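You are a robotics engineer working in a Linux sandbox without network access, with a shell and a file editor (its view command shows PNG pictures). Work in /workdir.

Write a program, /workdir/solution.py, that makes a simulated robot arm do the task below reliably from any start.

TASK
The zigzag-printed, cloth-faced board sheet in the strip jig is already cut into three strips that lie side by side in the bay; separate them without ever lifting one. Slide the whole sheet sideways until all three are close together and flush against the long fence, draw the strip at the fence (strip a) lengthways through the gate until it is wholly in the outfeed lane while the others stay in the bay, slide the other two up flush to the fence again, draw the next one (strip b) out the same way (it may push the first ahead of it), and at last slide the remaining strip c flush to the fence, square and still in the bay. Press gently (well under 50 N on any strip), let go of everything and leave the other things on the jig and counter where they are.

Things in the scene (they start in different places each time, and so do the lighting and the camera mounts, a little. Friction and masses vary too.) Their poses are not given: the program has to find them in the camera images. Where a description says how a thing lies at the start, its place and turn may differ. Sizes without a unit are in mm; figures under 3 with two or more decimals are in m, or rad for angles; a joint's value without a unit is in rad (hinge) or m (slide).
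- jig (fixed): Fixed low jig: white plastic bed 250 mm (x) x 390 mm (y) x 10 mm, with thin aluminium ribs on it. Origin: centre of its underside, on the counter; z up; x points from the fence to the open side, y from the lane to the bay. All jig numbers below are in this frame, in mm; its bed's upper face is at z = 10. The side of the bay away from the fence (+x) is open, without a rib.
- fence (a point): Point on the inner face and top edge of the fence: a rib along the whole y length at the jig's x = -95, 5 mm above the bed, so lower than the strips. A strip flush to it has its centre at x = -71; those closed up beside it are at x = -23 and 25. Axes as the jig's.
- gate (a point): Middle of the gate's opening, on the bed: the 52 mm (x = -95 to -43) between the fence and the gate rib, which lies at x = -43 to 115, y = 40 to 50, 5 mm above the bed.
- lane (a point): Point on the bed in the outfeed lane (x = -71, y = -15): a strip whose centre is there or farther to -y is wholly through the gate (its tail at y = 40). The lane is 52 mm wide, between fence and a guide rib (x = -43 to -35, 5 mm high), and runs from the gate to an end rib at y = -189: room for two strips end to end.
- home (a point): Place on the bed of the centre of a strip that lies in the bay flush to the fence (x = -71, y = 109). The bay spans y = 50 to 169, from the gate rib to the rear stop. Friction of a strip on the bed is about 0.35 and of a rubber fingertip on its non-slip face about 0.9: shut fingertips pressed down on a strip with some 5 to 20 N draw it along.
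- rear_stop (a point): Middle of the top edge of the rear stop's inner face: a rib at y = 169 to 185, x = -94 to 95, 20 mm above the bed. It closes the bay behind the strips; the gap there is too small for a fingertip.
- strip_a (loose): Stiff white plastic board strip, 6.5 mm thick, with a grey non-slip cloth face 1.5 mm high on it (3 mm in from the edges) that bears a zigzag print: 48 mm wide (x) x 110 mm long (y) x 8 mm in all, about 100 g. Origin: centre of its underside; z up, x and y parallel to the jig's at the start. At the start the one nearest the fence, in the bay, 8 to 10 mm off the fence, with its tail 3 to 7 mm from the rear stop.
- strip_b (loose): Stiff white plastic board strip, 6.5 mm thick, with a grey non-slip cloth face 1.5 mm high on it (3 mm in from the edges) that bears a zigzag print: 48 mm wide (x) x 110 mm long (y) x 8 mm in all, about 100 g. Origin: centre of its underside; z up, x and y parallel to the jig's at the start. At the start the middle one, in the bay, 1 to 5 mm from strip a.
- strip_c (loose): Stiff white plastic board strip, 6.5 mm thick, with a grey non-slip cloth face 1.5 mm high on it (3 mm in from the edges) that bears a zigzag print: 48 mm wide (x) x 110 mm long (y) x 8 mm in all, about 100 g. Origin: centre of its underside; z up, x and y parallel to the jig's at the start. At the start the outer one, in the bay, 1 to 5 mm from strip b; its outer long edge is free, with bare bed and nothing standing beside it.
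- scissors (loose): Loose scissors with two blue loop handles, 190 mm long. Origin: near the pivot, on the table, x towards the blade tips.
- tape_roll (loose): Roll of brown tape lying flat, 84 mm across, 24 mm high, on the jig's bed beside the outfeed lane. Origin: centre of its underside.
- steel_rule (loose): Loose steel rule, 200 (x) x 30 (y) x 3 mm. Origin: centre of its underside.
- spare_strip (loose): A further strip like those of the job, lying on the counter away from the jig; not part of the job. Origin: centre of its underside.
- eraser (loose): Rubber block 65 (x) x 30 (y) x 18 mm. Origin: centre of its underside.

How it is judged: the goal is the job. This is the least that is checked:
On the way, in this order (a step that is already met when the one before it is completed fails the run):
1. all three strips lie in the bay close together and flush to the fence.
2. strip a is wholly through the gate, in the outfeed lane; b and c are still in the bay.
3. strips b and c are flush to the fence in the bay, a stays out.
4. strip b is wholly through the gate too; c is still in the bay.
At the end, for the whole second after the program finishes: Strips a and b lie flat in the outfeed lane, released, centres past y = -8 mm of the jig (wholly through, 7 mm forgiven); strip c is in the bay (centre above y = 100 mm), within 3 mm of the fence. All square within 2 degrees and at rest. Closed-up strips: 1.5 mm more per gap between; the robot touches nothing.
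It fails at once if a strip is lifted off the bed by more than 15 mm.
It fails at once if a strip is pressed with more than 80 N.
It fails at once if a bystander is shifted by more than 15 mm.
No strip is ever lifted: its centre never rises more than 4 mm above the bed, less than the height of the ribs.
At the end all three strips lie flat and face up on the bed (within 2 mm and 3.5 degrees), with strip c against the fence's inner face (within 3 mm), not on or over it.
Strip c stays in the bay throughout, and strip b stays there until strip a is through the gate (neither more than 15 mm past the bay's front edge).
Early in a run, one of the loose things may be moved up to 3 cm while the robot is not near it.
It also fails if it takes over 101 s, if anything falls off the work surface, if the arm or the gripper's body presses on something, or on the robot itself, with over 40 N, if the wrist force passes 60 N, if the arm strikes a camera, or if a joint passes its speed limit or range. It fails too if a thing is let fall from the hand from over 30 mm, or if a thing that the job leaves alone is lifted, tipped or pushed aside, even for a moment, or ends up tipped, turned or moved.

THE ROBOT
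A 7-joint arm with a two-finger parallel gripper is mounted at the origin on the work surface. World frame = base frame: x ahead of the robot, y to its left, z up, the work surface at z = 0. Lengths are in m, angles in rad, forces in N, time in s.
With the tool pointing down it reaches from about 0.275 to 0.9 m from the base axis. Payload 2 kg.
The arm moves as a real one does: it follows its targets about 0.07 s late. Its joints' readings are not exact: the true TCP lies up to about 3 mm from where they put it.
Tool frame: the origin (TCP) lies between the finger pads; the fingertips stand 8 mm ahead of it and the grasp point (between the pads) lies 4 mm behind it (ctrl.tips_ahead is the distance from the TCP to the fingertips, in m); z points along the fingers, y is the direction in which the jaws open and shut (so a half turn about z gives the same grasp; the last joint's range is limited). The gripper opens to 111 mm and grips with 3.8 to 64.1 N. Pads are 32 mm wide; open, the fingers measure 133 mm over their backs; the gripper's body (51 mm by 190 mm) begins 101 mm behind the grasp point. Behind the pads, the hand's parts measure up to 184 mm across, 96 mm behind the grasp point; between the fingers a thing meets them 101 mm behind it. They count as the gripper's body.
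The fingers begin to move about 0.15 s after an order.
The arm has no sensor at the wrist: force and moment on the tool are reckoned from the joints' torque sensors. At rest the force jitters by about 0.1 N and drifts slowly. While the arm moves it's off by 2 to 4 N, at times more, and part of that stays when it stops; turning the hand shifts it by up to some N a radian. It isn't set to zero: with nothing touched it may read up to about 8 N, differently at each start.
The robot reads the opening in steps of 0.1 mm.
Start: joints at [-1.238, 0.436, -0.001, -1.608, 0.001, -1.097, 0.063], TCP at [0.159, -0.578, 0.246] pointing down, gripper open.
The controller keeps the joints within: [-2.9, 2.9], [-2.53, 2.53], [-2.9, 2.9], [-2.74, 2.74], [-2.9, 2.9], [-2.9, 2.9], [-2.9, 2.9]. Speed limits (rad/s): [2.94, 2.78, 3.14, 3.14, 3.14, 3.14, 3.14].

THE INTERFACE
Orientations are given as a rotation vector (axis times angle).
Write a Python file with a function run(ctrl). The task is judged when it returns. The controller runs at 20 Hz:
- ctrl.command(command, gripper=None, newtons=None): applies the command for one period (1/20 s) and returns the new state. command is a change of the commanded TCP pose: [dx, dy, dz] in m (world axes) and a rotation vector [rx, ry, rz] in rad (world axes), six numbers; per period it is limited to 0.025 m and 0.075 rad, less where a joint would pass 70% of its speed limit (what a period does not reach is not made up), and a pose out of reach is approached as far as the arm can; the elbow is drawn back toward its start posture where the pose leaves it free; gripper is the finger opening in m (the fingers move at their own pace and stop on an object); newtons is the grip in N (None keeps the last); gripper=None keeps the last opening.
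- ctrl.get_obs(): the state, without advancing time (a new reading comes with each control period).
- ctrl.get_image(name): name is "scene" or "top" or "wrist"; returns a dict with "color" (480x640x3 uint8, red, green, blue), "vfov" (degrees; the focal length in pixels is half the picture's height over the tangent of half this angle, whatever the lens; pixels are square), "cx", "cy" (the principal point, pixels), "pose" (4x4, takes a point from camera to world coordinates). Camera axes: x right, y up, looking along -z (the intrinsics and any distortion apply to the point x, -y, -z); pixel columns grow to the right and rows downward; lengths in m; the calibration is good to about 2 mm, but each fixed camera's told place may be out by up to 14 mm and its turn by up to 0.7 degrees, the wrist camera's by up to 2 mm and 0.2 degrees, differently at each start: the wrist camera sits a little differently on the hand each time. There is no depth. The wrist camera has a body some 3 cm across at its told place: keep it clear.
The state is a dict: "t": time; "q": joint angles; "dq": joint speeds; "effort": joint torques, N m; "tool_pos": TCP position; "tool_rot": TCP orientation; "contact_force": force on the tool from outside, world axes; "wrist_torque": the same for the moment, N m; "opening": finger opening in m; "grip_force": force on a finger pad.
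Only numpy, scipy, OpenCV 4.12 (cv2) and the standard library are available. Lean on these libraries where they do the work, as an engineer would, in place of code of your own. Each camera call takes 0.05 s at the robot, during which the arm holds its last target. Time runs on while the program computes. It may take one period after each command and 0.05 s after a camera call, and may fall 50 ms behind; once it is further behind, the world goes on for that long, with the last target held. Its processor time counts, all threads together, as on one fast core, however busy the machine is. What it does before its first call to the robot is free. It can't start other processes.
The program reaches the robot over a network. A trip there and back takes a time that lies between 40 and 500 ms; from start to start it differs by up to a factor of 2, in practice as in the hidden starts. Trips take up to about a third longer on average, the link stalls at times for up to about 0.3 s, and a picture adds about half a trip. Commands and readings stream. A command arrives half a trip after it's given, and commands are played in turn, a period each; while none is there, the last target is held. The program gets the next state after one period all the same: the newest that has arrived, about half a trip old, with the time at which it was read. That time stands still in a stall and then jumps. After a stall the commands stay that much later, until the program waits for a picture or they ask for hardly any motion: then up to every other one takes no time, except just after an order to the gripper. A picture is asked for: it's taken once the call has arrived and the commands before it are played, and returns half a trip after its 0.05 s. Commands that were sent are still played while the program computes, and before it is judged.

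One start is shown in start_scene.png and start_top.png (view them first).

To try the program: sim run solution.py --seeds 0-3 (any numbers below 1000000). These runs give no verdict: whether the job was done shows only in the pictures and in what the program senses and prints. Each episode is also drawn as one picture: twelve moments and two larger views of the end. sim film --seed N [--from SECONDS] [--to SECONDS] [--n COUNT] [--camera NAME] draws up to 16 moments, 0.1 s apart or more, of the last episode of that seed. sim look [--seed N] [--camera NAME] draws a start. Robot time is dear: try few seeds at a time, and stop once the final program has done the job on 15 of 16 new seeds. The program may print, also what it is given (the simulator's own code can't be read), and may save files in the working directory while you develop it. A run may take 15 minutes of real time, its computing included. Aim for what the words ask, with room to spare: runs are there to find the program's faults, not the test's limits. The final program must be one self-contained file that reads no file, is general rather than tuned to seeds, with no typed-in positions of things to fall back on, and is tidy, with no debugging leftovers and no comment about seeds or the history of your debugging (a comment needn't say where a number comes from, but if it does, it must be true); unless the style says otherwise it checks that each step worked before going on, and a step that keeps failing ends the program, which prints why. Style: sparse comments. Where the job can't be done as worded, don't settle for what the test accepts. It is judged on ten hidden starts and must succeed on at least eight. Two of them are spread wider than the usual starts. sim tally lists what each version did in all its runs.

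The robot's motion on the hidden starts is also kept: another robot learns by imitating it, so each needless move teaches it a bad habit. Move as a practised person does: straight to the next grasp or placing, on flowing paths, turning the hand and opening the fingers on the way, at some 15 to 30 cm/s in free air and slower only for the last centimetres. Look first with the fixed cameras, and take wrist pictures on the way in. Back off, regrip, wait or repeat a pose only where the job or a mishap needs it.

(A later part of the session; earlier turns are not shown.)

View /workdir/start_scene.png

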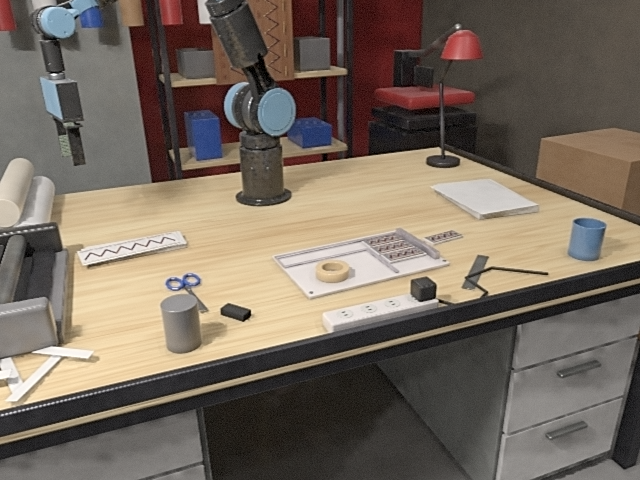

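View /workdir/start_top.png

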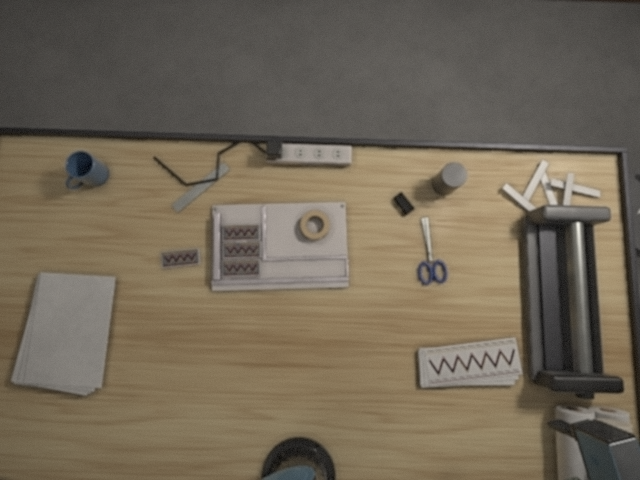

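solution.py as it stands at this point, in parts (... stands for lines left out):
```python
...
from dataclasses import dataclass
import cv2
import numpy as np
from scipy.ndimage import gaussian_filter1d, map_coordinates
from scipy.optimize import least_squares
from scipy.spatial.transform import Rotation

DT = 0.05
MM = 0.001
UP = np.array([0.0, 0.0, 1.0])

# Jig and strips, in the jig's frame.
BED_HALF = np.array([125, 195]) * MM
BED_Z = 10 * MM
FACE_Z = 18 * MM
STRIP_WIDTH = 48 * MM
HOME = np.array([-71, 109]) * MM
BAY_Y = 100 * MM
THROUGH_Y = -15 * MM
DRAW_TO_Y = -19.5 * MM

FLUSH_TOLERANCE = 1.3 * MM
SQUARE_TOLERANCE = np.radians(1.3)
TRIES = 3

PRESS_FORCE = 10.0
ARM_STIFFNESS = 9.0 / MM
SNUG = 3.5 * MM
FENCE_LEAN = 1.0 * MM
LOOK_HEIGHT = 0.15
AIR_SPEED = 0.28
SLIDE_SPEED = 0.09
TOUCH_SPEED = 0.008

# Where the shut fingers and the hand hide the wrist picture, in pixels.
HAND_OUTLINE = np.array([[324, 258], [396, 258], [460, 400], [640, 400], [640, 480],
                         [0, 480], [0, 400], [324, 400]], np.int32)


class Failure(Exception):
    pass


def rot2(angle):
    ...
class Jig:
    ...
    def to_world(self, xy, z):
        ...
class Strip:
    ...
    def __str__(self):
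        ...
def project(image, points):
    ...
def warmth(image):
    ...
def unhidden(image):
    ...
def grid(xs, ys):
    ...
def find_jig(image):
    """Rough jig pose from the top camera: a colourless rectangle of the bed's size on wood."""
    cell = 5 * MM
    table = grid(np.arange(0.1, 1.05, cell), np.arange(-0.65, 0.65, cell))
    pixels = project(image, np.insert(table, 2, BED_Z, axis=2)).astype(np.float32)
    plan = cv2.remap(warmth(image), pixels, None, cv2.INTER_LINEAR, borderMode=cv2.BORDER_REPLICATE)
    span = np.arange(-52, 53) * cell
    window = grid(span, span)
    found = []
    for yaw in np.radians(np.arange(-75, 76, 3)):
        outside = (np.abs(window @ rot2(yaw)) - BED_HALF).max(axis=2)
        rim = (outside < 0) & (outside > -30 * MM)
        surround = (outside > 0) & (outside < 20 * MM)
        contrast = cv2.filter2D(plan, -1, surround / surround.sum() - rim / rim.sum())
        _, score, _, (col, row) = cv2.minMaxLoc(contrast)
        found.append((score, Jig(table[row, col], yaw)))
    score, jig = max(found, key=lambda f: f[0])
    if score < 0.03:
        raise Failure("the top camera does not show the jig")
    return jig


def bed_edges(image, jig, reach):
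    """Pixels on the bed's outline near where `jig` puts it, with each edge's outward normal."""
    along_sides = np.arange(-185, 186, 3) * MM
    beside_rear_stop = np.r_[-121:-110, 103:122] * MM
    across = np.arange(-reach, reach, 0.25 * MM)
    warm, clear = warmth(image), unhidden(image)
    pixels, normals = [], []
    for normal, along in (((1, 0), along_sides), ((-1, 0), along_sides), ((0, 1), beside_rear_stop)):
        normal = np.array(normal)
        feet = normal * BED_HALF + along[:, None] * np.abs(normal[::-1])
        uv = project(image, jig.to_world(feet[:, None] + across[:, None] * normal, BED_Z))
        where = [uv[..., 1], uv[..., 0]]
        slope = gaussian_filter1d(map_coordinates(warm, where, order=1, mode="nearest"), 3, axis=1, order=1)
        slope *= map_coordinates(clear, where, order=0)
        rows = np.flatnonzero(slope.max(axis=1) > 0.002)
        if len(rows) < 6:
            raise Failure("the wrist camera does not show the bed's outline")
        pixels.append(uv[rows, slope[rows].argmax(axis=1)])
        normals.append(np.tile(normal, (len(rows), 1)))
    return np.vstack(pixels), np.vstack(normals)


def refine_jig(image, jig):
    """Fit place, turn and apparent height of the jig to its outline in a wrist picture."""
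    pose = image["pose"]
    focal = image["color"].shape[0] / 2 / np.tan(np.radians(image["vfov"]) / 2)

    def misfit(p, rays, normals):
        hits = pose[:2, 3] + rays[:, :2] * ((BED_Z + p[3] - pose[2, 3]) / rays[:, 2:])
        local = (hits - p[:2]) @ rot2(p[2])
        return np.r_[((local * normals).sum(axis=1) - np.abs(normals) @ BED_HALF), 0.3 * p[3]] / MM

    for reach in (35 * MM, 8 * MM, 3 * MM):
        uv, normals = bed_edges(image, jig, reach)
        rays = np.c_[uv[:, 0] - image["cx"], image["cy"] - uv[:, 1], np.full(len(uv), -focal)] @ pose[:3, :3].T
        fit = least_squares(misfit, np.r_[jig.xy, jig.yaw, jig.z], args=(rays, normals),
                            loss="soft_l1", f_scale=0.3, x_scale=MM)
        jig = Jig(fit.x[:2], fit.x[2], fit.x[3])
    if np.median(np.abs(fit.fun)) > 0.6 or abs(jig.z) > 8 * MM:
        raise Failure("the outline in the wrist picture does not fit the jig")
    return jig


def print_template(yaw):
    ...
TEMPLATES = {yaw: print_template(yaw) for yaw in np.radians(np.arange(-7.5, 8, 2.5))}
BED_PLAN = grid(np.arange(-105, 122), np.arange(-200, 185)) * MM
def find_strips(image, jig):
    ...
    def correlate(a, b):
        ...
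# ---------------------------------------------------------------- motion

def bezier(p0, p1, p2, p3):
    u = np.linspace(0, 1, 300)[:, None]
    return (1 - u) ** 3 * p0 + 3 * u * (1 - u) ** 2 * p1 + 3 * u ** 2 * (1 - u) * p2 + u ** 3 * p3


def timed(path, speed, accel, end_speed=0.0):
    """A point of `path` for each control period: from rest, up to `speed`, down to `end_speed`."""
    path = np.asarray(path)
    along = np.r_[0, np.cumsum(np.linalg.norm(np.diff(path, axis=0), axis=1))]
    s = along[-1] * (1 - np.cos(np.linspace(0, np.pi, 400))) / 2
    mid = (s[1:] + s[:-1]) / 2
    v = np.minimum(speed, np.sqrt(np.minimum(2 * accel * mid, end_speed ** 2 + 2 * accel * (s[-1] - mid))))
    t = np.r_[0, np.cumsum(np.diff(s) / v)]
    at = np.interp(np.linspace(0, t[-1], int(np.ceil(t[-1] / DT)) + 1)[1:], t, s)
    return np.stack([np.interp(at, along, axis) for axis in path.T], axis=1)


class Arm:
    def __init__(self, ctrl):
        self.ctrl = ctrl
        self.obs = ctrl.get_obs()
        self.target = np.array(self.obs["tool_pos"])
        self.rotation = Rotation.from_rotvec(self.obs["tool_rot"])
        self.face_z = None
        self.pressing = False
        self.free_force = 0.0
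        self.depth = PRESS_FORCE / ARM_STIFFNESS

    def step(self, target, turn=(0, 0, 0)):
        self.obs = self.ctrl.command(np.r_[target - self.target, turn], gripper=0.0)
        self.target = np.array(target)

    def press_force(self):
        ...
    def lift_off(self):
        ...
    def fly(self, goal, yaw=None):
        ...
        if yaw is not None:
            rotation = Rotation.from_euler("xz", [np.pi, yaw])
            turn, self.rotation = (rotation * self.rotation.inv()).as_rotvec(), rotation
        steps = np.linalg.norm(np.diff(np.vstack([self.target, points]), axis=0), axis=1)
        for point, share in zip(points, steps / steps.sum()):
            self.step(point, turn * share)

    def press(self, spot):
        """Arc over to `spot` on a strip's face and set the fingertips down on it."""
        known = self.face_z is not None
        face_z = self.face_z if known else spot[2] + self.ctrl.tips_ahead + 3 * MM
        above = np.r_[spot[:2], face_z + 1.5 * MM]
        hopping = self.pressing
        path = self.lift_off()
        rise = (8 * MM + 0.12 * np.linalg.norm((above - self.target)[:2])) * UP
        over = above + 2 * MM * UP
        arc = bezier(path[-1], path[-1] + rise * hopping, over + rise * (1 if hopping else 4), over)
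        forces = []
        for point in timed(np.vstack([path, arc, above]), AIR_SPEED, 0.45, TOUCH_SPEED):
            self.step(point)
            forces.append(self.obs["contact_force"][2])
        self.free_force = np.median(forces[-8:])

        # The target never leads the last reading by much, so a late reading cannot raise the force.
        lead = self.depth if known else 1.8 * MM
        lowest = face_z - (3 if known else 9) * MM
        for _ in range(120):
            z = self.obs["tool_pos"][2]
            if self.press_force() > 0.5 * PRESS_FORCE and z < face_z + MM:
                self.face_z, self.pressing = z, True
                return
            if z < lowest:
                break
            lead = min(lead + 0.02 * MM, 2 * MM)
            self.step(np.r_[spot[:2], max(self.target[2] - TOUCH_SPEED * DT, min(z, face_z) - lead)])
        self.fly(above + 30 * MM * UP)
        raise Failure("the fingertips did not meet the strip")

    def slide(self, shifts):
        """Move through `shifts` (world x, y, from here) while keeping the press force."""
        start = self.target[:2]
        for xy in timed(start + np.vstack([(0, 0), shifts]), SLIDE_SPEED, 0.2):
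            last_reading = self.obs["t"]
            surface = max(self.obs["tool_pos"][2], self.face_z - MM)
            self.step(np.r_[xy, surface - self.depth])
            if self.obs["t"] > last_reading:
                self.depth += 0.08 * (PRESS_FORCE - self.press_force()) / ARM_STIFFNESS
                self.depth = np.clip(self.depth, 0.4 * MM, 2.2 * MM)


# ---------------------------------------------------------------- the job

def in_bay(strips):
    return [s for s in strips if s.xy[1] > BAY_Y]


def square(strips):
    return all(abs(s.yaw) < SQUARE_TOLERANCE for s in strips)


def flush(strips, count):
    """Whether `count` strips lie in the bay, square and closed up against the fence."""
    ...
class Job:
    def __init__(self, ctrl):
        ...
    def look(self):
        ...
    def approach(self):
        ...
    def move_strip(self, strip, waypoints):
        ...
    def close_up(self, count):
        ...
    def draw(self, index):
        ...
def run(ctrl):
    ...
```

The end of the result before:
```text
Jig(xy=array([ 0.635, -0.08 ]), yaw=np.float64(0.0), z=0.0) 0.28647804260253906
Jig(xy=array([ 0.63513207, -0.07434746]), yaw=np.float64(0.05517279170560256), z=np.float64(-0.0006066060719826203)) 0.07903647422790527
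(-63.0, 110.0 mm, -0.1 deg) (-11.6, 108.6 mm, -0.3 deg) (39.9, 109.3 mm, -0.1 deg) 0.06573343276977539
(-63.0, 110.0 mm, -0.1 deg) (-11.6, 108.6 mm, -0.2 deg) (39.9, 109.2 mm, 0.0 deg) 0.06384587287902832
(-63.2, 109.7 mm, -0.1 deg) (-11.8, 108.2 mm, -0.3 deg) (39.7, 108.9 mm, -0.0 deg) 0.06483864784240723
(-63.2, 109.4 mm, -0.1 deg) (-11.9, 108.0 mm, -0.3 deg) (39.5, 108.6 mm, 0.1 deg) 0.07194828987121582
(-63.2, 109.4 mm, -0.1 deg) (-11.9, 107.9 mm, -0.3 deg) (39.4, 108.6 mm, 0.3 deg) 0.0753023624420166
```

```bash
cd /workdir; cat solution.py wrap.py > dev.py; sim run dev.py --seeds 0,4
```

```text
seed 0: ran (21.7 s, 0.08 s of it while the program computed)
  peaks (forces smoothed over 0.04 s; joint_speed as a share of its limit): {'wrist_N': 30.43, 'joint_speed': 0.22}
  printed:
    Jig(xy=array([ 0.63509384, -0.0740188 ]), yaw=np.float64(0.05488577946944945), z=np.float64(-0.0007131368665246526)) (-62.9, 110.0 mm, -0.1 deg) (-11.5, 108.5 mm, -0.3 deg) (40.0, 109.3 mm, 0.1 deg)
    close 3 True (-71.3, 109.2 mm, 0.3 deg) (-23.2, 107.7 mm, 0.3 deg) (25.1, 108.3 mm, 0.1 deg)
    draw 0 (-69.2, -17.5 mm, -0.1 deg)
    close 2 False (-68.1, -18.6 mm, 0.4 deg) (-70.0, 107.0 mm, 0.9 deg) (-21.7, 108.2 mm, 0.7 deg)
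    draw 1 (-69.4, -129.2 mm, 0.7 deg) (-70.1, -18.7 mm, 0.5 deg)
    close 1 True (-68.8, -19.3 mm, 0.9 deg) (-70.1, 108.4 mm, 0.7 deg)
    (-68.5, -18.7 mm, 0.9 deg) (-70.4, 108.7 mm, 0.1 deg)
    /workdir/d/r22584_279819.pkl
seed 4: ran (21.65 s, 0.12 s of it while the program computed)
  peaks (forces smoothed over 0.04 s; joint_speed as a share of its limit): {'wrist_N': 28.14, 'joint_speed': 0.22}
  printed:
    Jig(xy=array([0.58462723, 0.02983073]), yaw=np.float64(0.2730156303601194), z=np.float64(-0.002407084556357617)) (-62.4, 110.4 mm, -0.1 deg) (-11.8, 111.0 mm, -0.0 deg) (40.6, 110.7 mm, -0.2 deg)
    close 3 True (-71.2, 109.4 mm, 0.1 deg) (-23.1, 110.0 mm, 0.1 deg) (25.2, 109.4 mm, -0.3 deg)
    draw 0 (-68.7, -17.3 mm, -0.2 deg)
    close 2 False (-67.3, -18.5 mm, 0.4 deg) (-69.4, 109.6 mm, 0.8 deg) (-21.2, 109.6 mm, 0.5 deg)
    draw 1 (-68.8, -129.4 mm, 0.5 deg) (-70.4, -19.1 mm, 0.3 deg)
    close 1 True (-69.0, -19.3 mm, 0.6 deg) (-70.6, 110.4 mm, -0.2 deg)
    (-68.9, -18.8 mm, 0.6 deg) (-70.6, 110.8 mm, -0.1 deg)
    /workdir/d/r47634_535876.pkl
seed 0 drawn, picture: /workdir/pics/film_9_0.png
seed 4 drawn, picture: /workdir/pics/film_9_4.png
2 run
```

```bash
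cd /workdir; python3 -c "import matplotlib" ; cat > pl.py <<'E'
import pickle,sys,numpy as np,cv2
from solution import *
D=pickle.load(open(sys.argv[1],'rb'));L=D['log']
j=refine_jig(D['im'][1][1],find_jig(D['im'][0][1]))
def loc(P): return np.c_[(P[:,:2]-j.xy)@rot2(j.yaw),P[:,2]]*1e3
c,o=loc(L[:,1:4]),loc(L[:,4:7]);F=L[:,7:10]-L[70,7:10];F[:,:2]=F[:,:2]@rot2(j.yaw)
pics=[i for _,_,i in D['im']]
for i in range(int(sys.argv[2]),min(len(L),int(sys.argv[3]))):
    print('%3d %5.2f | %6.1f %6.1f %6.2f | %6.1f %6.1f %6.2f | %5.1f %5.1f %5.1f'%(i,L[i,0],*c[i],*o[i],*F[i]),'PIC' if i+1 in pics else '')
E
python3 pl.py d/r22584*.pkl 80 290
```

View /workdir/pics/film_9_0.png

```text
 80  4.51 |   37.0  108.3  67.02 |   31.7  106.0 102.19 |   0.6  -0.7   1.9 
 81  4.56 |   38.1  108.7  58.68 |   33.7  106.8  91.46 |   0.9   0.1   1.2 
 82  4.61 |   38.9  108.9  51.38 |   35.3  107.5  80.26 |   0.0   0.3   1.0 
 83  4.66 |   39.4  109.1  45.12 |   36.4  108.2  69.41 |   0.1  -0.2   0.2 
 84  4.71 |   39.8  109.3  39.92 |   37.1  108.6  59.66 |   0.7   0.2   1.0 
 85  4.76 |   39.9  109.3  35.78 |   37.7  108.9  51.47 |   0.9  -0.3  -0.5 
 86  4.81 |   40.0  109.3  32.71 |   38.2  109.0  44.88 |   0.2  -0.1   0.1 
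 87  4.86 |   40.0  109.3  30.71 |   38.8  109.0  39.78 |   0.5  -0.5  -0.0 
 88  4.91 |   40.0  109.3  29.79 |   39.3  109.0  35.95 |   0.5  -0.1   0.0 
 89  4.96 |   40.0  109.3  29.39 |   39.6  108.9  33.16 |   0.2   0.3  -0.2 
 90  5.01 |   40.0  109.3  28.99 |   39.9  108.7  31.31 |   0.1   0.1  -0.2 
 91  5.06 |   40.0  109.3  28.59 |   40.0  108.6  30.34 |   0.3  -0.0   0.1 
 92  5.11 |   40.0  109.3  28.19 |   40.2  108.5  30.11 |   0.1  -0.2   0.5 
 93  5.16 |   40.0  109.3  27.79 |   40.3  108.5  30.14 |  -0.1  -0.2   0.6 
 94  5.21 |   40.0  109.3  27.39 |   40.4  108.6  30.13 |  -0.0  -0.2   0.8 
 95  5.26 |   40.0  109.3  26.99 |   40.5  108.6  29.94 |   0.0  -0.3   1.0 
 96  5.31 |   40.0  109.3  26.59 |   40.4  108.7  29.51 |   0.3  -0.2   0.6 
 97  5.36 |   40.0  109.3  26.31 |   40.3  108.7  28.88 |   0.1  -0.0   0.8 
 98  5.41 |   40.0  109.3  26.29 |   40.1  108.8  28.16 |   0.2  -0.0   0.8 
 99  5.46 |   40.0  109.3  26.16 |   39.9  108.8  27.44 |   0.2  -0.4   0.7 
100  5.51 |   40.0  109.3  25.76 |   39.8  108.8  26.82 |   0.4  -0.4   0.6 
101  5.56 |   40.0  109.3  25.36 |   39.6  108.8  26.39 |   0.4  -0.4   0.6 
102  5.61 |   40.0  109.3  24.96 |   39.4  108.8  26.18 |   0.3  -0.2   0.7 
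103  5.66 |   40.0  109.3  24.56 |   39.6  108.8  26.05 |   0.4  -0.4   0.7 
104  5.71 |   40.0  109.3  24.16 |   39.6  108.8  25.92 |  -1.5  -0.0   6.8 
105  5.76 |   39.8  109.3  24.81 |   39.6  108.8  25.88 |  -3.6   0.5  11.6 
106  5.81 |   39.1  109.3  24.78 |   39.6  108.8  25.84 |  -4.3   1.1  14.4 
107  5.86 |   38.0  109.3  24.78 |   39.6  108.8  25.82 |  -4.7   1.1  16.5 
108  5.91 |   36.5  109.3  24.82 |   39.6  108.8  25.84 |  -3.6   0.7  13.8 
109  5.96 |   34.5  109.3  24.87 |   39.6  108.8  25.85 |  -2.8   0.6  13.7 
110  6.01 |   32.1  109.3  24.91 |   39.6  108.8  25.80 |  -1.7   1.0  17.4 
111  6.06 |   29.4  109.3  24.93 |   39.5  108.8  25.83 |   1.3   0.5  13.9 
112  6.11 |   27.0  109.3  24.99 |   39.4  108.8  25.88 |   4.5   0.1   9.4 
113  6.16 |   25.0  109.3  25.03 |   37.8  108.8  25.87 |   4.6   0.2   9.6 
114  6.21 |   23.5  109.3  25.02 |   35.2  108.8  25.87 |   5.3  -0.5   8.9 
115  6.26 |   22.4  109.3  25.01 |   32.3  108.7  25.90 |   4.8  -0.5   6.5 
116  6.31 |   21.7  109.3  25.00 |   29.4  108.7  25.91 |   3.7   0.1   5.9 
117  6.36 |   21.5  109.3  24.97 |   27.2  108.8  25.91 |   3.9   0.1   5.7 PIC
118  6.62 |   21.5  109.3  25.52 |   24.8  108.8  25.92 |   4.5  -0.1   5.7 
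119  6.67 |   21.5  109.3  27.11 |   24.8  108.8  25.91 |   4.6  -0.1   5.7 
120  6.72 |   21.4  109.3  29.76 |   24.8  108.8  25.91 |   4.7  -0.1   5.7 
121  6.78 |   19.9  109.3  33.07 |   24.8  108.8  25.93 |   5.1  -0.3   4.4 
122  6.83 |   16.3  109.3  36.07 |   23.7  108.9  26.16 |   1.9   0.2  -0.0 
123  6.88 |   11.1  109.3  38.51 |   21.5  108.9  27.20 |   1.0   0.7  -0.5 
124  6.92 |    4.5  109.3  40.45 |   19.9  108.9  29.48 |   1.5   0.8   0.0 
125  6.97 |   -3.2  109.3  41.95 |   17.7  108.9  32.65 |   2.1   0.7   0.4 
126  7.03 |  -12.1  109.3  42.99 |   13.3  108.8  36.03 |   1.6  -0.3  -0.4 
127  7.08 |  -22.1  109.3  43.51 |    7.3  108.7  39.12 |   1.4   0.3   0.7 
128  7.12 |  -32.4  109.3  43.42 |    0.1  108.6  41.65 |   1.2   0.8   1.6 
129  7.17 |  -41.6  109.3  42.77 |   -8.3  108.6  43.45 |   1.7   0.6   1.2 
130  7.22 |  -49.8  109.3  41.65 |  -17.7  108.6  44.50 |   2.0   0.5   0.6 
131  7.28 |  -56.8  109.2  40.11 |  -27.9  108.7  44.87 |   2.0   0.2   0.3 
132  7.33 |  -62.6  109.2  38.16 |  -38.1  108.7  44.77 |   0.8  -0.8   0.2 
133  7.38 |  -67.1  109.2  35.79 |  -47.2  108.7  44.25 |   0.6  -0.4   0.9 
134  7.42 |  -70.1  109.2  33.03 |  -54.8  108.8  43.22 |   0.5  -0.4   0.2 
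135  7.47 |  -71.2  109.2  30.29 |  -61.1  108.8  41.63 |   1.5  -0.7   0.3 
136  7.53 |  -71.3  109.2  28.33 |  -66.0  108.9  39.48 |   1.5   0.1   1.1 
137  7.58 |  -71.3  109.2  27.42 |  -69.3  109.0  36.90 |   1.1   0.4   0.8 
138  7.62 |  -71.3  109.2  27.02 |  -70.9  109.0  34.20 |   1.4   0.6   0.4 
139  7.67 |  -71.3  109.2  26.62 |  -71.3  109.0  31.41 |   1.5   0.7   0.5 
140  7.72 |  -71.3  109.2  26.22 |  -71.5  109.0  28.82 |   1.9   0.8  -0.1 
141  7.78 |  -71.3  109.2  25.82 |  -72.0  108.8  26.92 |   2.0   1.1  -0.0 
142  7.83 |  -71.3  109.2  25.42 |  -72.2  108.7  25.94 |   1.8   0.7   0.3 
143  7.88 |  -71.3  109.2  25.02 |  -72.2  108.7  25.79 |  -1.4   2.4  10.3 
144  7.92 |  -71.4  109.0  24.82 |  -72.1  108.7  25.84 |   0.1   1.9   5.7 
145  7.97 |  -71.6  108.3  24.82 |  -72.1  108.7  25.83 |  -0.6   1.6   6.7 
146  8.03 |  -72.0  107.1  24.78 |  -72.1  108.7  25.77 |  -1.3   2.3  12.7 
147  8.07 |  -72.3  105.4  24.74 |  -72.1  108.6  25.75 |  -1.8   3.5  15.1 
148  8.12 |  -72.3  103.2  24.76 |  -72.1  108.6  25.75 |  -1.9   4.2  15.2 
149  8.18 |  -72.3  100.5  24.80 |  -72.1  108.6  25.74 |  -1.9   5.5  15.7 
150  8.22 |  -72.3   97.3  24.84 |  -71.8  108.0  25.74 |  -1.4   6.1  16.1 
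151  8.28 |  -72.3   93.6  24.89 |  -71.3  106.6  25.74 |  -0.4   6.5  15.7 
152  8.32 |  -72.3   89.4  24.94 |  -71.0  104.4  25.74 |  -0.0   5.9  15.8 
153  8.38 |  -72.3   85.0  24.99 |  -70.8  101.5  25.75 |   0.2   5.5  14.2 
154  8.43 |  -72.3   80.5  25.03 |  -70.8   97.9  25.77 |   0.1   5.0  12.3 
155  8.47 |  -72.3   76.1  25.07 |  -70.9   93.8  25.80 |   0.9   3.9   9.9 
156  8.53 |  -72.3   71.6  25.09 |  -70.9   89.2  25.82 |   0.9   3.1   7.3 
157  8.57 |  -72.3   67.2  25.08 |  -71.0   84.3  25.84 |   0.9   2.5   5.3 
158  8.62 |  -72.3   62.7  25.06 |  -71.1   79.5  25.84 |   0.5   1.8   5.3 
159  8.68 |  -72.3   58.3  25.01 |  -71.0   74.8  25.84 |   0.4   2.3   5.8 
160  8.72 |  -72.3   53.8  24.97 |  -71.1   70.2  25.84 |   0.5   2.5   6.1 
161  8.78 |  -72.3   49.4  24.93 |  -71.1   65.6  25.84 |   1.1   2.6   6.0 
162  8.82 |  -72.3   44.9  24.88 |  -71.1   61.1  25.83 |   0.4   3.3   6.5 
163  8.88 |  -72.3   40.5  24.84 |  -71.1   56.6  25.83 |   0.3   3.4   7.0 
164  8.93 |  -72.3   36.0  24.81 |  -71.1   52.1  25.82 |   0.4   3.3   7.8 
165  8.97 |  -72.3   31.6  24.78 |  -71.1   47.5  25.82 |   0.1   2.3   8.1 
166  9.03 |  -72.3   27.1  24.76 |  -71.1   42.9  25.82 |  -0.8   2.5   8.1 
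167  9.07 |  -72.3   22.7  24.73 |  -71.1   38.4  25.82 |  -0.8   2.3   8.2 
168  9.12 |  -72.3   18.3  24.71 |  -71.2   33.8  25.82 |  -0.5   2.9   8.3 
169  9.18 |  -72.3   13.8  24.69 |  -71.2   29.2  25.82 |  -0.0   3.2   8.6 
170  9.22 |  -72.3    9.4  24.68 |  -71.2   24.7  25.81 |  -0.6   3.0   9.4 
171  9.28 |  -72.3    4.9  24.66 |  -71.2   20.3  25.81 |  -0.2   3.6  10.3 
172  9.32 |  -72.3    0.5  24.66 |  -71.1   15.9  25.81 |   0.2   3.8   9.9 
173  9.38 |  -72.3   -3.7  24.65 |  -71.1   11.4  25.81 |   0.9   3.9   9.4 
174  9.43 |  -72.3   -7.4  24.64 |  -71.1    7.0  25.81 |  -0.2   3.4   9.1 
175  9.47 |  -72.3  -10.6  24.63 |  -71.1    2.5  25.81 |   0.6   3.0   9.0 
176  9.53 |  -72.3  -13.3  24.62 |  -71.1   -1.8  25.81 |   0.8   3.1   8.9 
177  9.57 |  -72.3  -15.5  24.60 |  -71.0   -6.0  25.81 |   0.3   3.0   9.2 
178  9.62 |  -72.3  -17.2  24.60 |  -70.9   -9.6  25.81 |   0.7   2.9   9.4 
179  9.68 |  -72.3  -18.5  24.58 |  -70.9  -12.7  25.80 |   0.2   2.0  10.1 
180  9.72 |  -72.3  -19.2  24.58 |  -70.9  -15.2  25.80 |   0.5   2.2   9.9 
181  9.78 |  -72.3  -19.5  24.57 |  -70.9  -17.1  25.80 |   0.3   2.2  10.3 PIC
182 10.04 |  -72.3  -19.5  25.16 |  -70.8  -19.6  25.79 |   0.0   2.6  12.2 
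183 10.09 |  -72.3  -19.5  26.86 |  -70.8  -19.6  25.79 |   0.1   2.6  12.2 
184 10.14 |  -72.2  -19.4  29.68 |  -70.8  -19.6  25.78 |   0.1   2.6  12.2 
185 10.19 |  -71.3  -18.2  33.23 |  -70.8  -19.6  25.81 |   1.3   2.2   9.6 
186 10.24 |  -69.0  -15.2  36.61 |  -71.1  -19.7  26.00 |   1.0  -1.0   1.0 
187 10.29 |  -65.7  -10.9  39.54 |  -72.4  -19.7  27.03 |   0.6  -1.4   0.2 
188 10.34 |  -61.6   -5.4  42.04 |  -73.2  -19.4  29.56 |  -0.2  -1.7   0.3 
189 10.39 |  -56.7    1.0  44.18 |  -71.9  -18.1  33.43 |  -0.7  -1.4  -0.0 
190 10.44 |  -51.0    8.4  45.98 |  -68.5  -15.1  37.82 |  -0.4  -1.1   0.7 
191 10.49 |  -44.6   16.8  47.44 |  -63.6  -10.3  41.84 |  -0.0  -0.7   0.6 
192 10.54 |  -37.5   26.1  48.53 |  -58.1   -3.9  44.99 |  -0.1  -1.0   0.9 
193 10.59 |  -29.8   36.3  49.20 |  -52.3    3.6  47.56 |   0.4  -0.6   1.3 
194 10.64 |  -21.4   47.3  49.40 |  -46.0   12.1  49.50 |   0.6  -1.9   1.2 
195 10.69 |  -13.4   57.8  49.07 |  -39.2   21.4  50.81 |   0.7  -0.6   1.0 
196 10.74 |   -6.1   67.4  48.30 |  -31.8   31.6  51.62 |  -0.0  -0.5   1.2 
197 10.79 |    0.6   76.1  47.15 |  -23.7   42.4  51.99 |  -0.4  -0.9   1.4 
198 10.84 |    6.5   83.9  45.66 |  -15.3   53.7  51.81 |   0.4   0.1   1.8 
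199 10.89 |   11.7   90.7  43.84 |   -7.3   64.7  51.04 |   0.8   0.3   1.4 
200 10.94 |   16.1   96.6  41.69 |   -0.2   74.7  49.73 |   0.7   0.4  -0.1 
201 10.99 |   19.8  101.4  39.22 |    5.9   83.4  48.06 |   1.4   0.4  -0.1 
202 11.04 |   22.6  105.0  36.38 |   11.2   90.8  46.09 |   0.9  -0.1   0.6 
203 11.09 |   24.4  107.4  33.27 |   15.7   96.8  43.78 |   0.3  -0.1   0.3 
204 11.14 |   25.1  108.3  30.32 |   19.4  101.5  41.12 |  -0.3  -0.2   0.8 
205 11.19 |   25.1  108.3  28.25 |   22.2  105.1  38.15 |   0.4   0.1   0.1 
206 11.24 |   25.1  108.3  27.29 |   23.8  107.4  34.90 |  -0.0  -0.1  -0.0 
207 11.29 |   25.1  108.3  26.89 |   24.6  108.6  31.50 |  -0.4  -0.1  -0.1 
208 11.34 |   25.1  108.3  26.49 |   24.7  108.6  28.63 |  -0.5   0.0  -0.7 
209 11.39 |   25.1  108.3  26.09 |   24.7  108.2  26.98 |  -0.5  -0.1  -0.1 
210 11.44 |   25.1  108.3  25.69 |   24.7  107.8  26.47 |  -0.5  -0.1  -0.2 
211 11.49 |   25.1  108.3  25.29 |   24.8  107.4  26.42 |  -0.6   0.0  -0.1 
212 11.54 |   25.1  108.3  24.89 |   25.0  107.1  26.38 |  -0.3   0.1   0.1 
213 11.59 |   25.1  108.3  24.49 |   25.2  107.2  26.32 |  -0.3   0.2   0.3 
214 11.64 |   25.1  108.3  24.40 |   25.4  107.3  26.24 |  -0.5   0.2   0.4 
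215 11.69 |   25.1  108.3  24.38 |   25.5  107.5  26.16 |  -0.4   0.1   0.3 
216 11.74 |   25.1  108.3  24.36 |   25.6  107.6  26.04 |  -0.1   0.0   0.3 
217 11.79 |   25.1  108.3  24.34 |   25.6  107.6  25.91 |  -0.6   0.2   4.7 
218 11.84 |   25.1  108.3  24.32 |   25.6  107.6  25.88 |  -1.1   0.4   7.5 
219 11.89 |   24.9  108.3  24.64 |   25.6  107.6  25.87 |  -0.9   0.4   7.5 
220 11.94 |   24.2  108.3  24.62 |   25.7  107.6  25.87 |  -1.2   0.5   7.6 
221 11.99 |   23.0  108.3  24.59 |   25.7  107.6  25.87 |  -1.3   0.3   7.8 
222 12.04 |   21.3  108.3  24.57 |   25.6  107.6  25.86 |  -0.9   0.3   8.5 
223 12.09 |   19.2  108.3  24.54 |   25.6  107.6  25.80 |  -0.3   0.9  14.5 
224 12.14 |   16.5  108.3  24.52 |   25.6  107.6  25.79 |   1.4   0.6  14.1 
225 12.19 |   13.5  108.3  24.55 |   25.5  107.6  25.82 |   4.6   0.0  10.8 
226 12.24 |    9.9  108.3  24.58 |   24.7  107.6  25.83 |   5.1   0.1  10.9 
227 12.29 |    5.9  108.3  24.60 |   22.6  107.6  25.82 |   4.8   0.8  11.4 
228 12.34 |    1.5  108.3  24.60 |   19.7  107.5  25.82 |   4.9   0.9  11.7 
229 12.39 |   -2.9  108.3  24.61 |   16.3  107.5  25.82 |   4.6   0.4  11.5 
230 12.44 |   -7.2  108.3  24.62 |   12.3  107.4  25.82 |   5.1   0.8  10.9 
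231 12.49 |  -11.3  108.3  24.63 |    8.0  107.4  25.82 |   6.0   0.4  11.1 
232 12.54 |  -14.8  108.3  24.63 |    3.4  107.4  25.83 |   5.4   0.2  10.3 
233 12.59 |  -17.9  108.3  24.64 |   -1.3  107.5  25.83 |   5.2   0.7   9.7 
234 12.64 |  -20.5  108.3  24.64 |   -5.9  107.5  25.83 |   4.6   0.5   9.0 
235 12.69 |  -22.7  108.3  24.63 |  -10.0  107.6  25.84 |   4.2   0.3   8.3 
236 12.74 |  -24.3  108.3  24.62 |  -13.5  107.6  25.84 |   4.4   0.5   8.3 
237 12.79 |  -25.5  108.3  24.60 |  -16.4  107.6  25.84 |   4.9   0.9   8.0 
238 12.84 |  -26.3  108.3  24.58 |  -18.7  107.7  25.83 |   4.9   0.5   8.5 
239 12.89 |  -26.5  108.3  24.56 |  -20.5  107.7  25.83 |   4.8   0.1   8.6 PIC
240 13.15 |  -26.5  108.3  25.14 |  -23.1  107.7  25.82 |   5.3  -0.2   9.6 
241 13.20 |  -26.5  108.3  26.84 |  -23.1  107.7  25.82 |   5.2  -0.1   9.7 
242 13.25 |  -26.6  108.3  29.66 |  -23.1  107.7  25.82 |   5.2  -0.2   9.7 
243 13.30 |  -28.5  108.3  33.06 |  -23.2  107.7  25.85 |   5.3  -0.5   6.6 
244 13.35 |  -32.7  108.1  35.86 |  -24.3  107.8  26.12 |   1.9  -0.1   0.7 
245 13.40 |  -38.6  108.0  37.77 |  -26.5  107.8  27.20 |   0.9   0.3   0.2 
246 13.45 |  -45.8  107.7  38.78 |  -28.4  107.7  29.56 |   1.0   0.8   0.4 
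247 13.50 |  -53.5  107.5  38.72 |  -31.0  107.5  32.72 |   1.9   0.8   0.8 
248 13.55 |  -60.0  107.3  37.70 |  -36.0  107.3  35.86 |   1.6   0.8   0.7 
249 13.60 |  -65.1  107.1  35.85 |  -42.5  107.0  38.31 |   1.8  -0.3   1.3 
250 13.65 |  -68.5  107.0  33.26 |  -50.0  106.8  39.74 |   0.7  -1.1   0.3 
251 13.70 |  -69.9  107.0  30.42 |  -57.4  106.7  40.05 |   0.5  -0.7   0.9 
252 13.75 |  -70.0  107.0  28.34 |  -63.5  106.6  39.26 |   1.2  -0.3   0.9 
253 13.80 |  -70.0  107.0  27.38 |  -67.7  106.6  37.35 |   0.8  -0.2   1.2 
254 13.85 |  -70.0  107.0  26.98 |  -69.7  106.7  34.76 |   0.4   0.2   1.6 
255 13.90 |  -70.0  107.0  26.58 |  -70.1  106.8  31.90 |   0.2   1.0   1.4 
256 13.95 |  -70.0  107.0  26.18 |  -70.2  106.8  29.08 |  -0.2   0.6   1.0 
257 14.00 |  -70.0  107.0  25.78 |  -70.8  106.8  26.92 |   0.4   0.9   1.1 
258 14.05 |  -70.0  107.0  25.38 |  -71.0  106.8  25.78 |  -1.3   2.1  13.9 
259 14.10 |  -70.1  106.8  24.50 |  -71.0  106.8  25.73 |  -3.9   3.4  14.9 
260 14.15 |  -70.5  106.1  24.48 |  -70.9  106.8  25.76 |  -3.6   3.5  13.9 
261 14.20 |  -71.2  105.1  24.53 |  -71.0  106.8  25.76 |  -3.6   3.4  14.0 
262 14.25 |  -72.0  103.7  24.56 |  -70.9  106.8  25.69 |  -5.3   4.6  22.6 
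263 14.30 |  -72.0  101.5  24.60 |  -70.9  106.7  25.66 |  -5.8   5.3  24.4 
264 14.35 |  -72.0   98.9  24.69 |  -71.0  106.7  25.61 |  -5.7   8.0  31.0 
265 14.40 |  -72.0   95.7  24.82 |  -70.9  106.5  25.59 |  -4.1   9.9  29.2 
266 14.45 |  -72.0   92.1  24.97 |  -70.4  105.2  25.65 |  -2.5   8.2  22.5 
267 14.50 |  -72.0   88.0  25.13 |  -69.9  103.0  25.68 |  -1.1   8.3  21.3 
268 14.55 |  -72.0   83.6  25.25 |  -69.7  100.1  25.68 |  -0.8   7.6  20.2 
269 14.60 |  -72.0   79.2  25.28 |  -69.7   96.5  25.69 |   0.3   7.2  19.5 
270 14.65 |  -72.0   74.8  25.29 |  -69.8   92.4  25.69 |   0.7   7.0  18.4 
271 14.70 |  -72.0   70.4  25.29 |  -69.8   87.8  25.71 |   0.6   6.7  16.2 
272 14.75 |  -72.0   66.0  25.31 |  -70.0   82.9  25.74 |   0.5   5.5  13.7 
273 14.80 |  -72.0   61.6  25.34 |  -70.1   77.9  25.76 |   1.0   4.5  11.6 
274 14.85 |  -72.0   57.2  25.36 |  -70.3   73.0  25.79 |   1.0   3.6   9.1 
275 14.90 |  -72.0   52.8  25.37 |  -70.6   68.3  25.82 |   1.2   2.5   6.4 
276 14.95 |  -72.0   48.4  25.37 |  -70.9   63.7  25.85 |   1.0   2.3   4.3 
277 15.00 |  -72.0   44.0  25.33 |  -71.2   59.1  25.84 |   0.5   2.6   4.8 
278 15.05 |  -72.0   39.6  25.27 |  -71.4   54.6  25.83 |   0.4   2.2   6.2 
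279 15.10 |  -72.0   35.2  25.23 |  -71.4   50.2  25.83 |   0.2   3.0   6.9 
280 15.15 |  -72.0   30.8  25.18 |  -71.4   45.8  25.82 |  -0.6   2.8   7.0 
281 15.20 |  -72.0   26.4  25.14 |  -71.4   41.4  25.82 |   0.1   2.6   8.2 
282 15.25 |  -72.0   22.0  25.12 |  -71.3   37.0  25.81 |   0.4   3.0   8.4 
283 15.30 |  -72.0   17.6  25.09 |  -71.2   32.6  25.80 |   0.7   2.7   8.6 
284 15.35 |  -72.0   13.2  25.06 |  -71.2   28.2  25.81 |   0.5   3.1   8.5 
285 15.40 |  -72.0    8.8  25.04 |  -71.1   23.8  25.80 |   0.2   3.2   8.5 
286 15.45 |  -72.0    4.4  25.01 |  -71.1   19.5  25.80 |   0.4   3.7   8.9 
287 15.50 |  -72.0    0.0  25.00 |  -71.1   15.1  25.80 |  -0.2   3.4   9.4 
288 15.55 |  -72.0   -4.1  24.98 |  -71.1   10.7  25.80 |  -0.0   3.0   8.9 
289 15.60 |  -72.0   -7.7  24.96 |  -71.0    6.3  25.79 |   0.8   3.2   9.7 
Traceback (most recent call last):
  File "<string>", line 1, in <module>
    import matplotlib
ModuleNotFoundError: No module named 'matplotlib'
```

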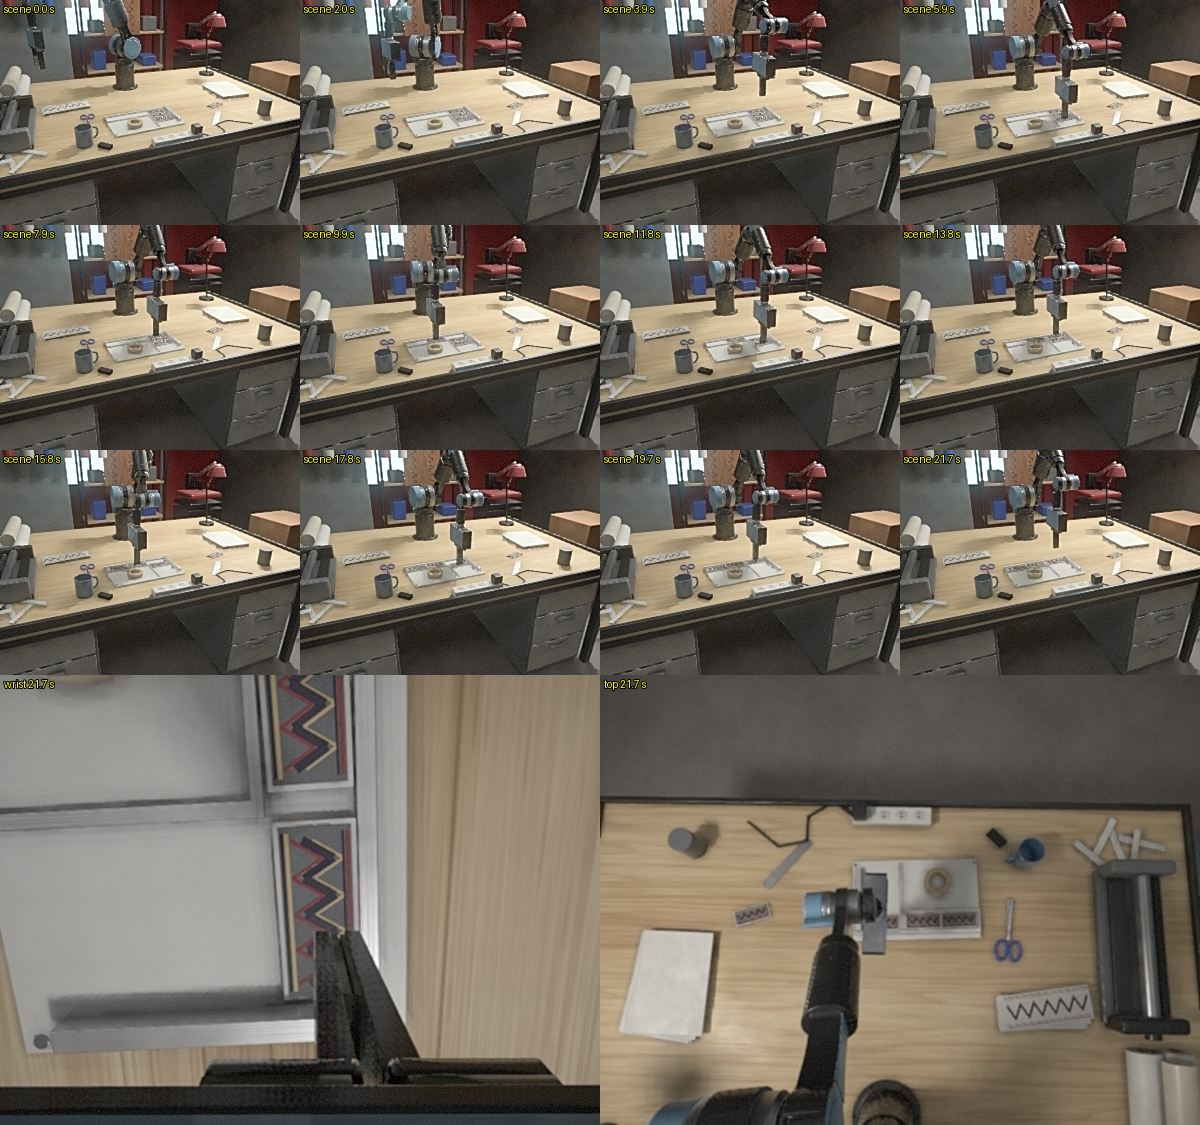

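```bash
cd /workdir; python3 - <<'E'
s=open('solution.py').read()
def rep(a,b):
    global s
    assert s.count(a)==1,a
    s=s.replace(a,b)
rep('''FLUSH_TOLERANCE = 1.3 * MM
SQUARE_TOLERANCE = np.radians(1.3)''','''FLUSH_TOLERANCE = 1.5 * MM
SQUARE_TOLERANCE = np.radians(1.4)''')
rep('''SNUG = 3.5 * MM
FENCE_LEAN = 1.0 * MM
LOOK_HEIGHT = 0.15
''','''# The arm gives sideways under load, so strokes aim this far past the fence.
CLOSE_UP_LEAN = 6.5 * MM
DRAW_LEAN = 3.0 * MM
''')
rep('''TOUCH_SPEED = 0.008
''','''TOUCH_SPEED = 0.008

# TCP places over the jig from which the wrist camera sees the bay, and the bay with the lane.
BAY_VIEW = (np.array([15, 109]) * MM, 0.15)
WHOLE_VIEW = (np.array([50, 15]) * MM, 0.27)
''')
rep("across = np.arange(-reach, reach, 0.25 * MM)","across = np.linspace(-reach, reach, 49)")
rep("for reach in (35 * MM, 8 * MM, 3 * MM):","for reach in (35 * MM, 12 * MM, 4 * MM):")
rep('''def timed(path, speed, accel, end_speed=0.0):
    """A point of `path` for each control period: from rest, up to `speed`, down to `end_speed`."""''','''def timed(path, speed, accel, landing=False):
    """A point of `path` for each control period, from rest to rest or, if `landing`, easing to a creep."""''')
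rep('''    v = np.minimum(speed, np.sqrt(np.minimum(2 * accel * mid, end_speed ** 2 + 2 * accel * (s[-1] - mid))))
''','''    left = s[-1] - mid
    braking = np.sqrt(2 * accel * left)
    if landing:
        braking = TOUCH_SPEED + np.minimum(braking, 6 * left)
    v = np.minimum(np.minimum(speed, braking), np.sqrt(2 * accel * mid))
''')
rep('''        self.face_z = None
''','''        self.gripper_order = 0.0
        self.face_z = None
''')
rep('''turn], gripper=0.0)
        self.target = np.array(target)
''','''turn], gripper=self.gripper_order)
        self.target = np.array(target)
        self.gripper_order = None
''')
rep("AIR_SPEED, 0.45, TOUCH_SPEED)","AIR_SPEED, 0.45, landing=True)")
rep("above = np.r_[spot[:2], face_z + 1.5 * MM]","above = np.r_[spot[:2], face_z + (1.5 * MM if known else 0)]")
rep('''        self.fly(above + 30 * MM * UP)
        raise''','''        raise''')
rep('''        start = self.target[:2]
        for xy in timed(start + np.vstack([(0, 0), shifts]), SLIDE_SPEED, 0.2):''','''        path = np.vstack([self.target[:2], self.obs["tool_pos"][:2] + shifts])
        for xy in timed(path, SLIDE_SPEED, 0.2):''')
rep("np.r_[xy, surface - self.depth])","np.r_[xy, max(surface - self.depth, self.target[2] - 0.15 * MM)])")
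rep('''self.depth += 0.08 *''','''self.depth += 0.06 *''')
rep("0.4 * MM, 2.2 * MM)","0.6 * MM, 2.2 * MM)")
s=s[:s.index("def square(strips)")]+'''def square(strip):
    return abs(strip.yaw) < SQUARE_TOLERANCE


def closed_up(strips, count):
    """Whether `count` strips lie in the bay, square and close together against the fence."""
    bay = in_bay(strips)
    return len(bay) == count and all(
        square(s) and abs(s.xy[0] - HOME[0] - i * STRIP_WIDTH) < FLUSH_TOLERANCE for i, s in enumerate(bay))


def in_lane(strip):
    return strip.xy[1] < THROUGH_Y and abs(strip.xy[0] - HOME[0]) < 5 * MM and square(strip)


class Job:
    def __init__(self, ctrl):
        self.ctrl = ctrl
        self.arm = Arm(ctrl)
        self.jig = None
        self.strips = []

    def look(self):
        return find_strips(self.ctrl.get_image("wrist"), self.jig)

    def locate(self):
        rough = find_jig(self.ctrl.get_image("top"))
        for view in (BAY_VIEW, WHOLE_VIEW):
            self.arm.fly(rough.to_world(*view), rough.yaw - np.pi / 2)
            image = self.ctrl.get_image("wrist")
            self.jig = refine_jig(image, rough)
            self.strips = in_bay(find_strips(image, self.jig)) if self.jig else []
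            if len(self.strips) == 3:
                return
        raise Failure("the wrist camera does not show the jig with three strips in its bay")

    def survey(self):
        self.arm.fly(self.jig.to_world(*WHOLE_VIEW))
        for _ in range(TRIES):
            self.strips = self.look()
            if len(self.strips) == 3:
                return self.strips
        raise Failure(f"{len(self.strips)} strips are in sight on the jig instead of three")

    def attempt(self, what, act, done):
        """Do a step and check it where the hand is; if in doubt look from above and do it again."""
        for _ in range(TRIES):
            act()
            seen = self.look()
            if done(seen):
                return seen
            print(f"Could not confirm that {what}; in sight:", *seen)
            if done(self.survey()):
                return self.strips
        raise Failure(f"still not true after {TRIES} tries: {what}")

    def move_strip(self, strip, waypoints):
        self.arm.press(self.jig.to_world(strip.xy, FACE_Z))
        self.arm.slide((np.array(waypoints) - strip.xy) @ rot2(self.jig.yaw).T)

    def close_up(self, count):
        """Slide strip c towards the fence, pushing the other strips in the bay ahead of it."""
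        def act():
            c = self.strips[2]
            self.move_strip(c, [(HOME[0] + (count - 1) * STRIP_WIDTH - CLOSE_UP_LEAN, c.xy[1])])
            if count == 1:
                self.arm.withdraw()

        seen = self.attempt(f"the bay holds {count} flush to the fence", act, lambda s: closed_up(s, count))
        self.strips[-count:] = in_bay(seen)

    def draw(self, index):
        """Draw a strip along the fence into the lane, pushing any that is already there."""
        def act():
            strip = self.strips[index]
            if in_lane(strip):
                strip = self.strips[0]
            x, y = HOME[0] - DRAW_LEAN, strip.xy[1]
            goal = min(y, DRAW_TO_Y)
            self.move_strip(strip, [(x, max(y - 6 * MM, goal)), (x, goal)])

        self.attempt(f"strip {'ab'[index]} is through the gate and the lane's strips are square", act,
                     lambda seen: sum(map(in_lane, seen)) == index + 1)


def run(ctrl):
    job = Job(ctrl)
    try:
        job.locate()
        job.close_up(3)
        job.draw(0)
        job.close_up(2)
        job.draw(1)
        job.close_up(1)
        print("Done: strips a and b are in the lane, strip c is flush to the fence.")
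    except Failure as failure:
        job.arm.withdraw()
        print("Stopped:", failure)
'''
rep('''    def press(self, spot):''','''    def withdraw(self):
        if self.target[2] < CLEAR_HEIGHT:
            self.fly(np.r_[self.target[:2], CLEAR_HEIGHT])

    def press(self, spot):''')
rep('''AIR_SPEED = 0.28
''','''CLEAR_HEIGHT = 0.09
AIR_SPEED = 0.28
''')
rep('''        if len(rows) < 6:
            raise Failure("the wrist camera does not show the bed's outline")
''','')
rep('''to its outline in a wrist picture."""''','''to its outline in a wrist picture; None if it won't fit."""''')
rep('''        rays = np.c_[''','''        if min(np.count_nonzero((normals == n).all(axis=1)) for n in EDGE_NORMALS) < 6:
            return None
        rays = np.c_[''')
rep('''    for normal, along in (((1, 0), along_sides), ((-1, 0), along_sides), ((0, 1), beside_rear_stop)):
        normal = np.array(normal)
''','''    for normal, along in zip(EDGE_NORMALS, (along_sides, along_sides, beside_rear_stop)):
''')
rep('''BED_Z = 10 * MM
''','''EDGE_NORMALS = np.array([[1, 0], [-1, 0], [0, 1]])
BED_Z = 10 * MM
''')
rep('''    if np.median(np.abs(fit.fun)) > 0.6 or abs(jig.z) > 8 * MM:
        raise Failure("the outline in the wrist picture does not fit the jig")
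    return jig
''','''    return jig if np.median(np.abs(fit.fun)) < 0.6 and abs(jig.z) < 8 * MM else None
''')
open('solution.py','w').write(s)
E
cat >> wrap.py <<'E'
_fs=find_strips
def find_strips(im,j):
    r=_fs(im,j); print('  ',*r); return r
_rj=refine_jig
def refine_jig(im,j):
    r=_rj(im,j); print('rough',j.xy.round(3),round(j.yaw,3),'fine',r and (r.xy.round(4),round(r.yaw,4),round(r.z,4))); return r
E
cat > t6.py <<'E'
from solution import *
import solution,pickle,glob
src=open('solution.py').read().replace("    score, jig = max(found","    globals()['F']=found;globals()['C']=(plan,table)\n    score, jig = max(found")
G={};exec(src,G)
for fn in sorted(glob.glob('d/p*.pkl')):
    im=pickle.load(open(fn,'rb'))['top'];j=G['find_jig'](im)
    plan,table=G['C'];span=np.arange(-52,53)*.005;window=grid(span,span);far=np.linalg.norm(table-j.xy,axis=2)>.25;b=[]
    for yaw in np.radians(np.arange(-75,76,3)):
        o=(np.abs(window@rot2(yaw))-BED_HALF).max(2);rim=(o<0)&(o>-.03);su=(o>0)&(o<.02)
        c=cv2.filter2D(plan,-1,su/su.sum()-rim/rim.sum())*far;b.append((c.max(),*table.reshape(-1,2)[c.argmax()]))
    print(round(max(f[0] for f in G['F']),3),np.round(max(b),3))
E
python3 t6.py; cat solution.py wrap.py > dev.py; sim run dev.py --seeds 0,5,7
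```

```text
0.076 [ 0.039  0.735 -0.65 ]
0.077 [ 0.035  1.04  -0.43 ]
0.084 [ 0.038  0.375 -0.475]
0.08 [0.058 1.045 0.405]
0.083 [ 0.046  1.045 -0.63 ]
0.08 [0.047 1.045 0.385]
seed 0: ran (22.15 s, 0.1 s of it while the program computed)
  peaks (forces smoothed over 0.04 s; joint_speed as a share of its limit): {'wrist_N': 19.01, 'joint_speed': 0.22}
  printed:
    rough [ 0.635 -0.08 ] 0.0 fine (array([ 0.6351, -0.074 ]), np.float64(0.0551), np.float64(-0.0007))
       (-62.9, 110.0 mm, -0.1 deg) (-11.5, 108.5 mm, -0.2 deg) (40.0, 109.3 mm, 0.1 deg)
       (-71.5, 109.1 mm, 0.2 deg) (-23.4, 107.4 mm, 0.1 deg) (25.0, 107.8 mm, -0.2 deg)
       (-72.5, -18.5 mm, -0.2 deg)
       (-71.1, -19.5 mm, 0.3 deg) (-71.3, 106.6 mm, 0.1 deg) (-23.0, 107.1 mm, -0.2 deg)
       (-72.6, -128.3 mm, -0.0 deg) (-72.4, -17.8 mm, -0.2 deg)
       (-70.8, -17.9 mm, 0.1 deg) (-70.7, 106.9 mm, -0.2 deg)
    Done: strips a and b are in the lane, strip c is flush to the fence.
    /workdir/d/r22274_854552.pkl
seed 5: ran (22.32 s, 0.1 s of it while the program computed)
  peaks (forces smoothed over 0.04 s; joint_speed as a share of its limit): {'wrist_N': 22.63, 'joint_speed': 0.27}
  printed:
    rough [0.515 0.14 ] 0.0 fine (array([0.513, 0.141]), np.float64(-0.0454), np.float64(-0.002))
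       (-62.9, 108.5 mm, -0.3 deg) (-12.2, 111.0 mm, -0.1 deg) (39.6, 110.8 mm, 0.3 deg)
       (-70.7, 108.0 mm, 0.2 deg) (-22.5, 110.5 mm, 0.1 deg) (25.9, 110.8 mm, -0.1 deg)
       (-70.9, -16.4 mm, -0.2 deg)
       (-70.4, -17.9 mm, 0.2 deg) (-70.5, 110.8 mm, 0.1 deg) (-22.1, 111.3 mm, -0.1 deg)
       (-71.0, -127.8 mm, 0.1 deg) (-71.0, -17.4 mm, -0.2 deg)
       (-70.5, -17.9 mm, -0.1 deg) (-70.3, 112.2 mm, -0.1 deg)
    Done: strips a and b are in the lane, strip c is flush to the fence.
    /workdir/d/r1534_889320.pkl
seed 7: ran (22.48 s, 0.11 s of it while the program computed)
  peaks (forces smoothed over 0.04 s; joint_speed as a share of its limit): {'wrist_N': 22.22, 'joint_speed': 0.27}
  printed:
    rough [ 0.505 -0.005] -0.105 fine (array([5.101e-01, 5.000e-04]), np.float64(-0.0726), np.float64(0.0001))
       (-62.5, 110.5 mm, 0.3 deg) (-10.7, 108.9 mm, -0.1 deg) (39.0, 108.8 mm, 0.0 deg)
       (-70.5, 109.5 mm, 0.2 deg) (-22.4, 107.8 mm, 0.1 deg) (25.7, 107.9 mm, -0.1 deg)
       (-71.4, -16.5 mm, -0.1 deg)
       (-70.0, -17.8 mm, 0.4 deg) (-70.4, 108.8 mm, 0.1 deg) (-22.2, 109.1 mm, -0.1 deg)
       (-71.5, -128.4 mm, 0.1 deg) (-71.5, -18.3 mm, -0.1 deg)
       (-70.4, -17.7 mm, -0.0 deg) (-70.3, 109.9 mm, -0.1 deg)
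    Done: strips a and b are in the lane, strip c is flush to the fence.
    /workdir/d/r9577_477831.pkl
seed 0 drawn, picture: /workdir/pics/film_12_0.png
seed 5 drawn, picture: /workdir/pics/film_12_5.png
seed 7 drawn, picture: /workdir/pics/film_12_7.png
3 run
```

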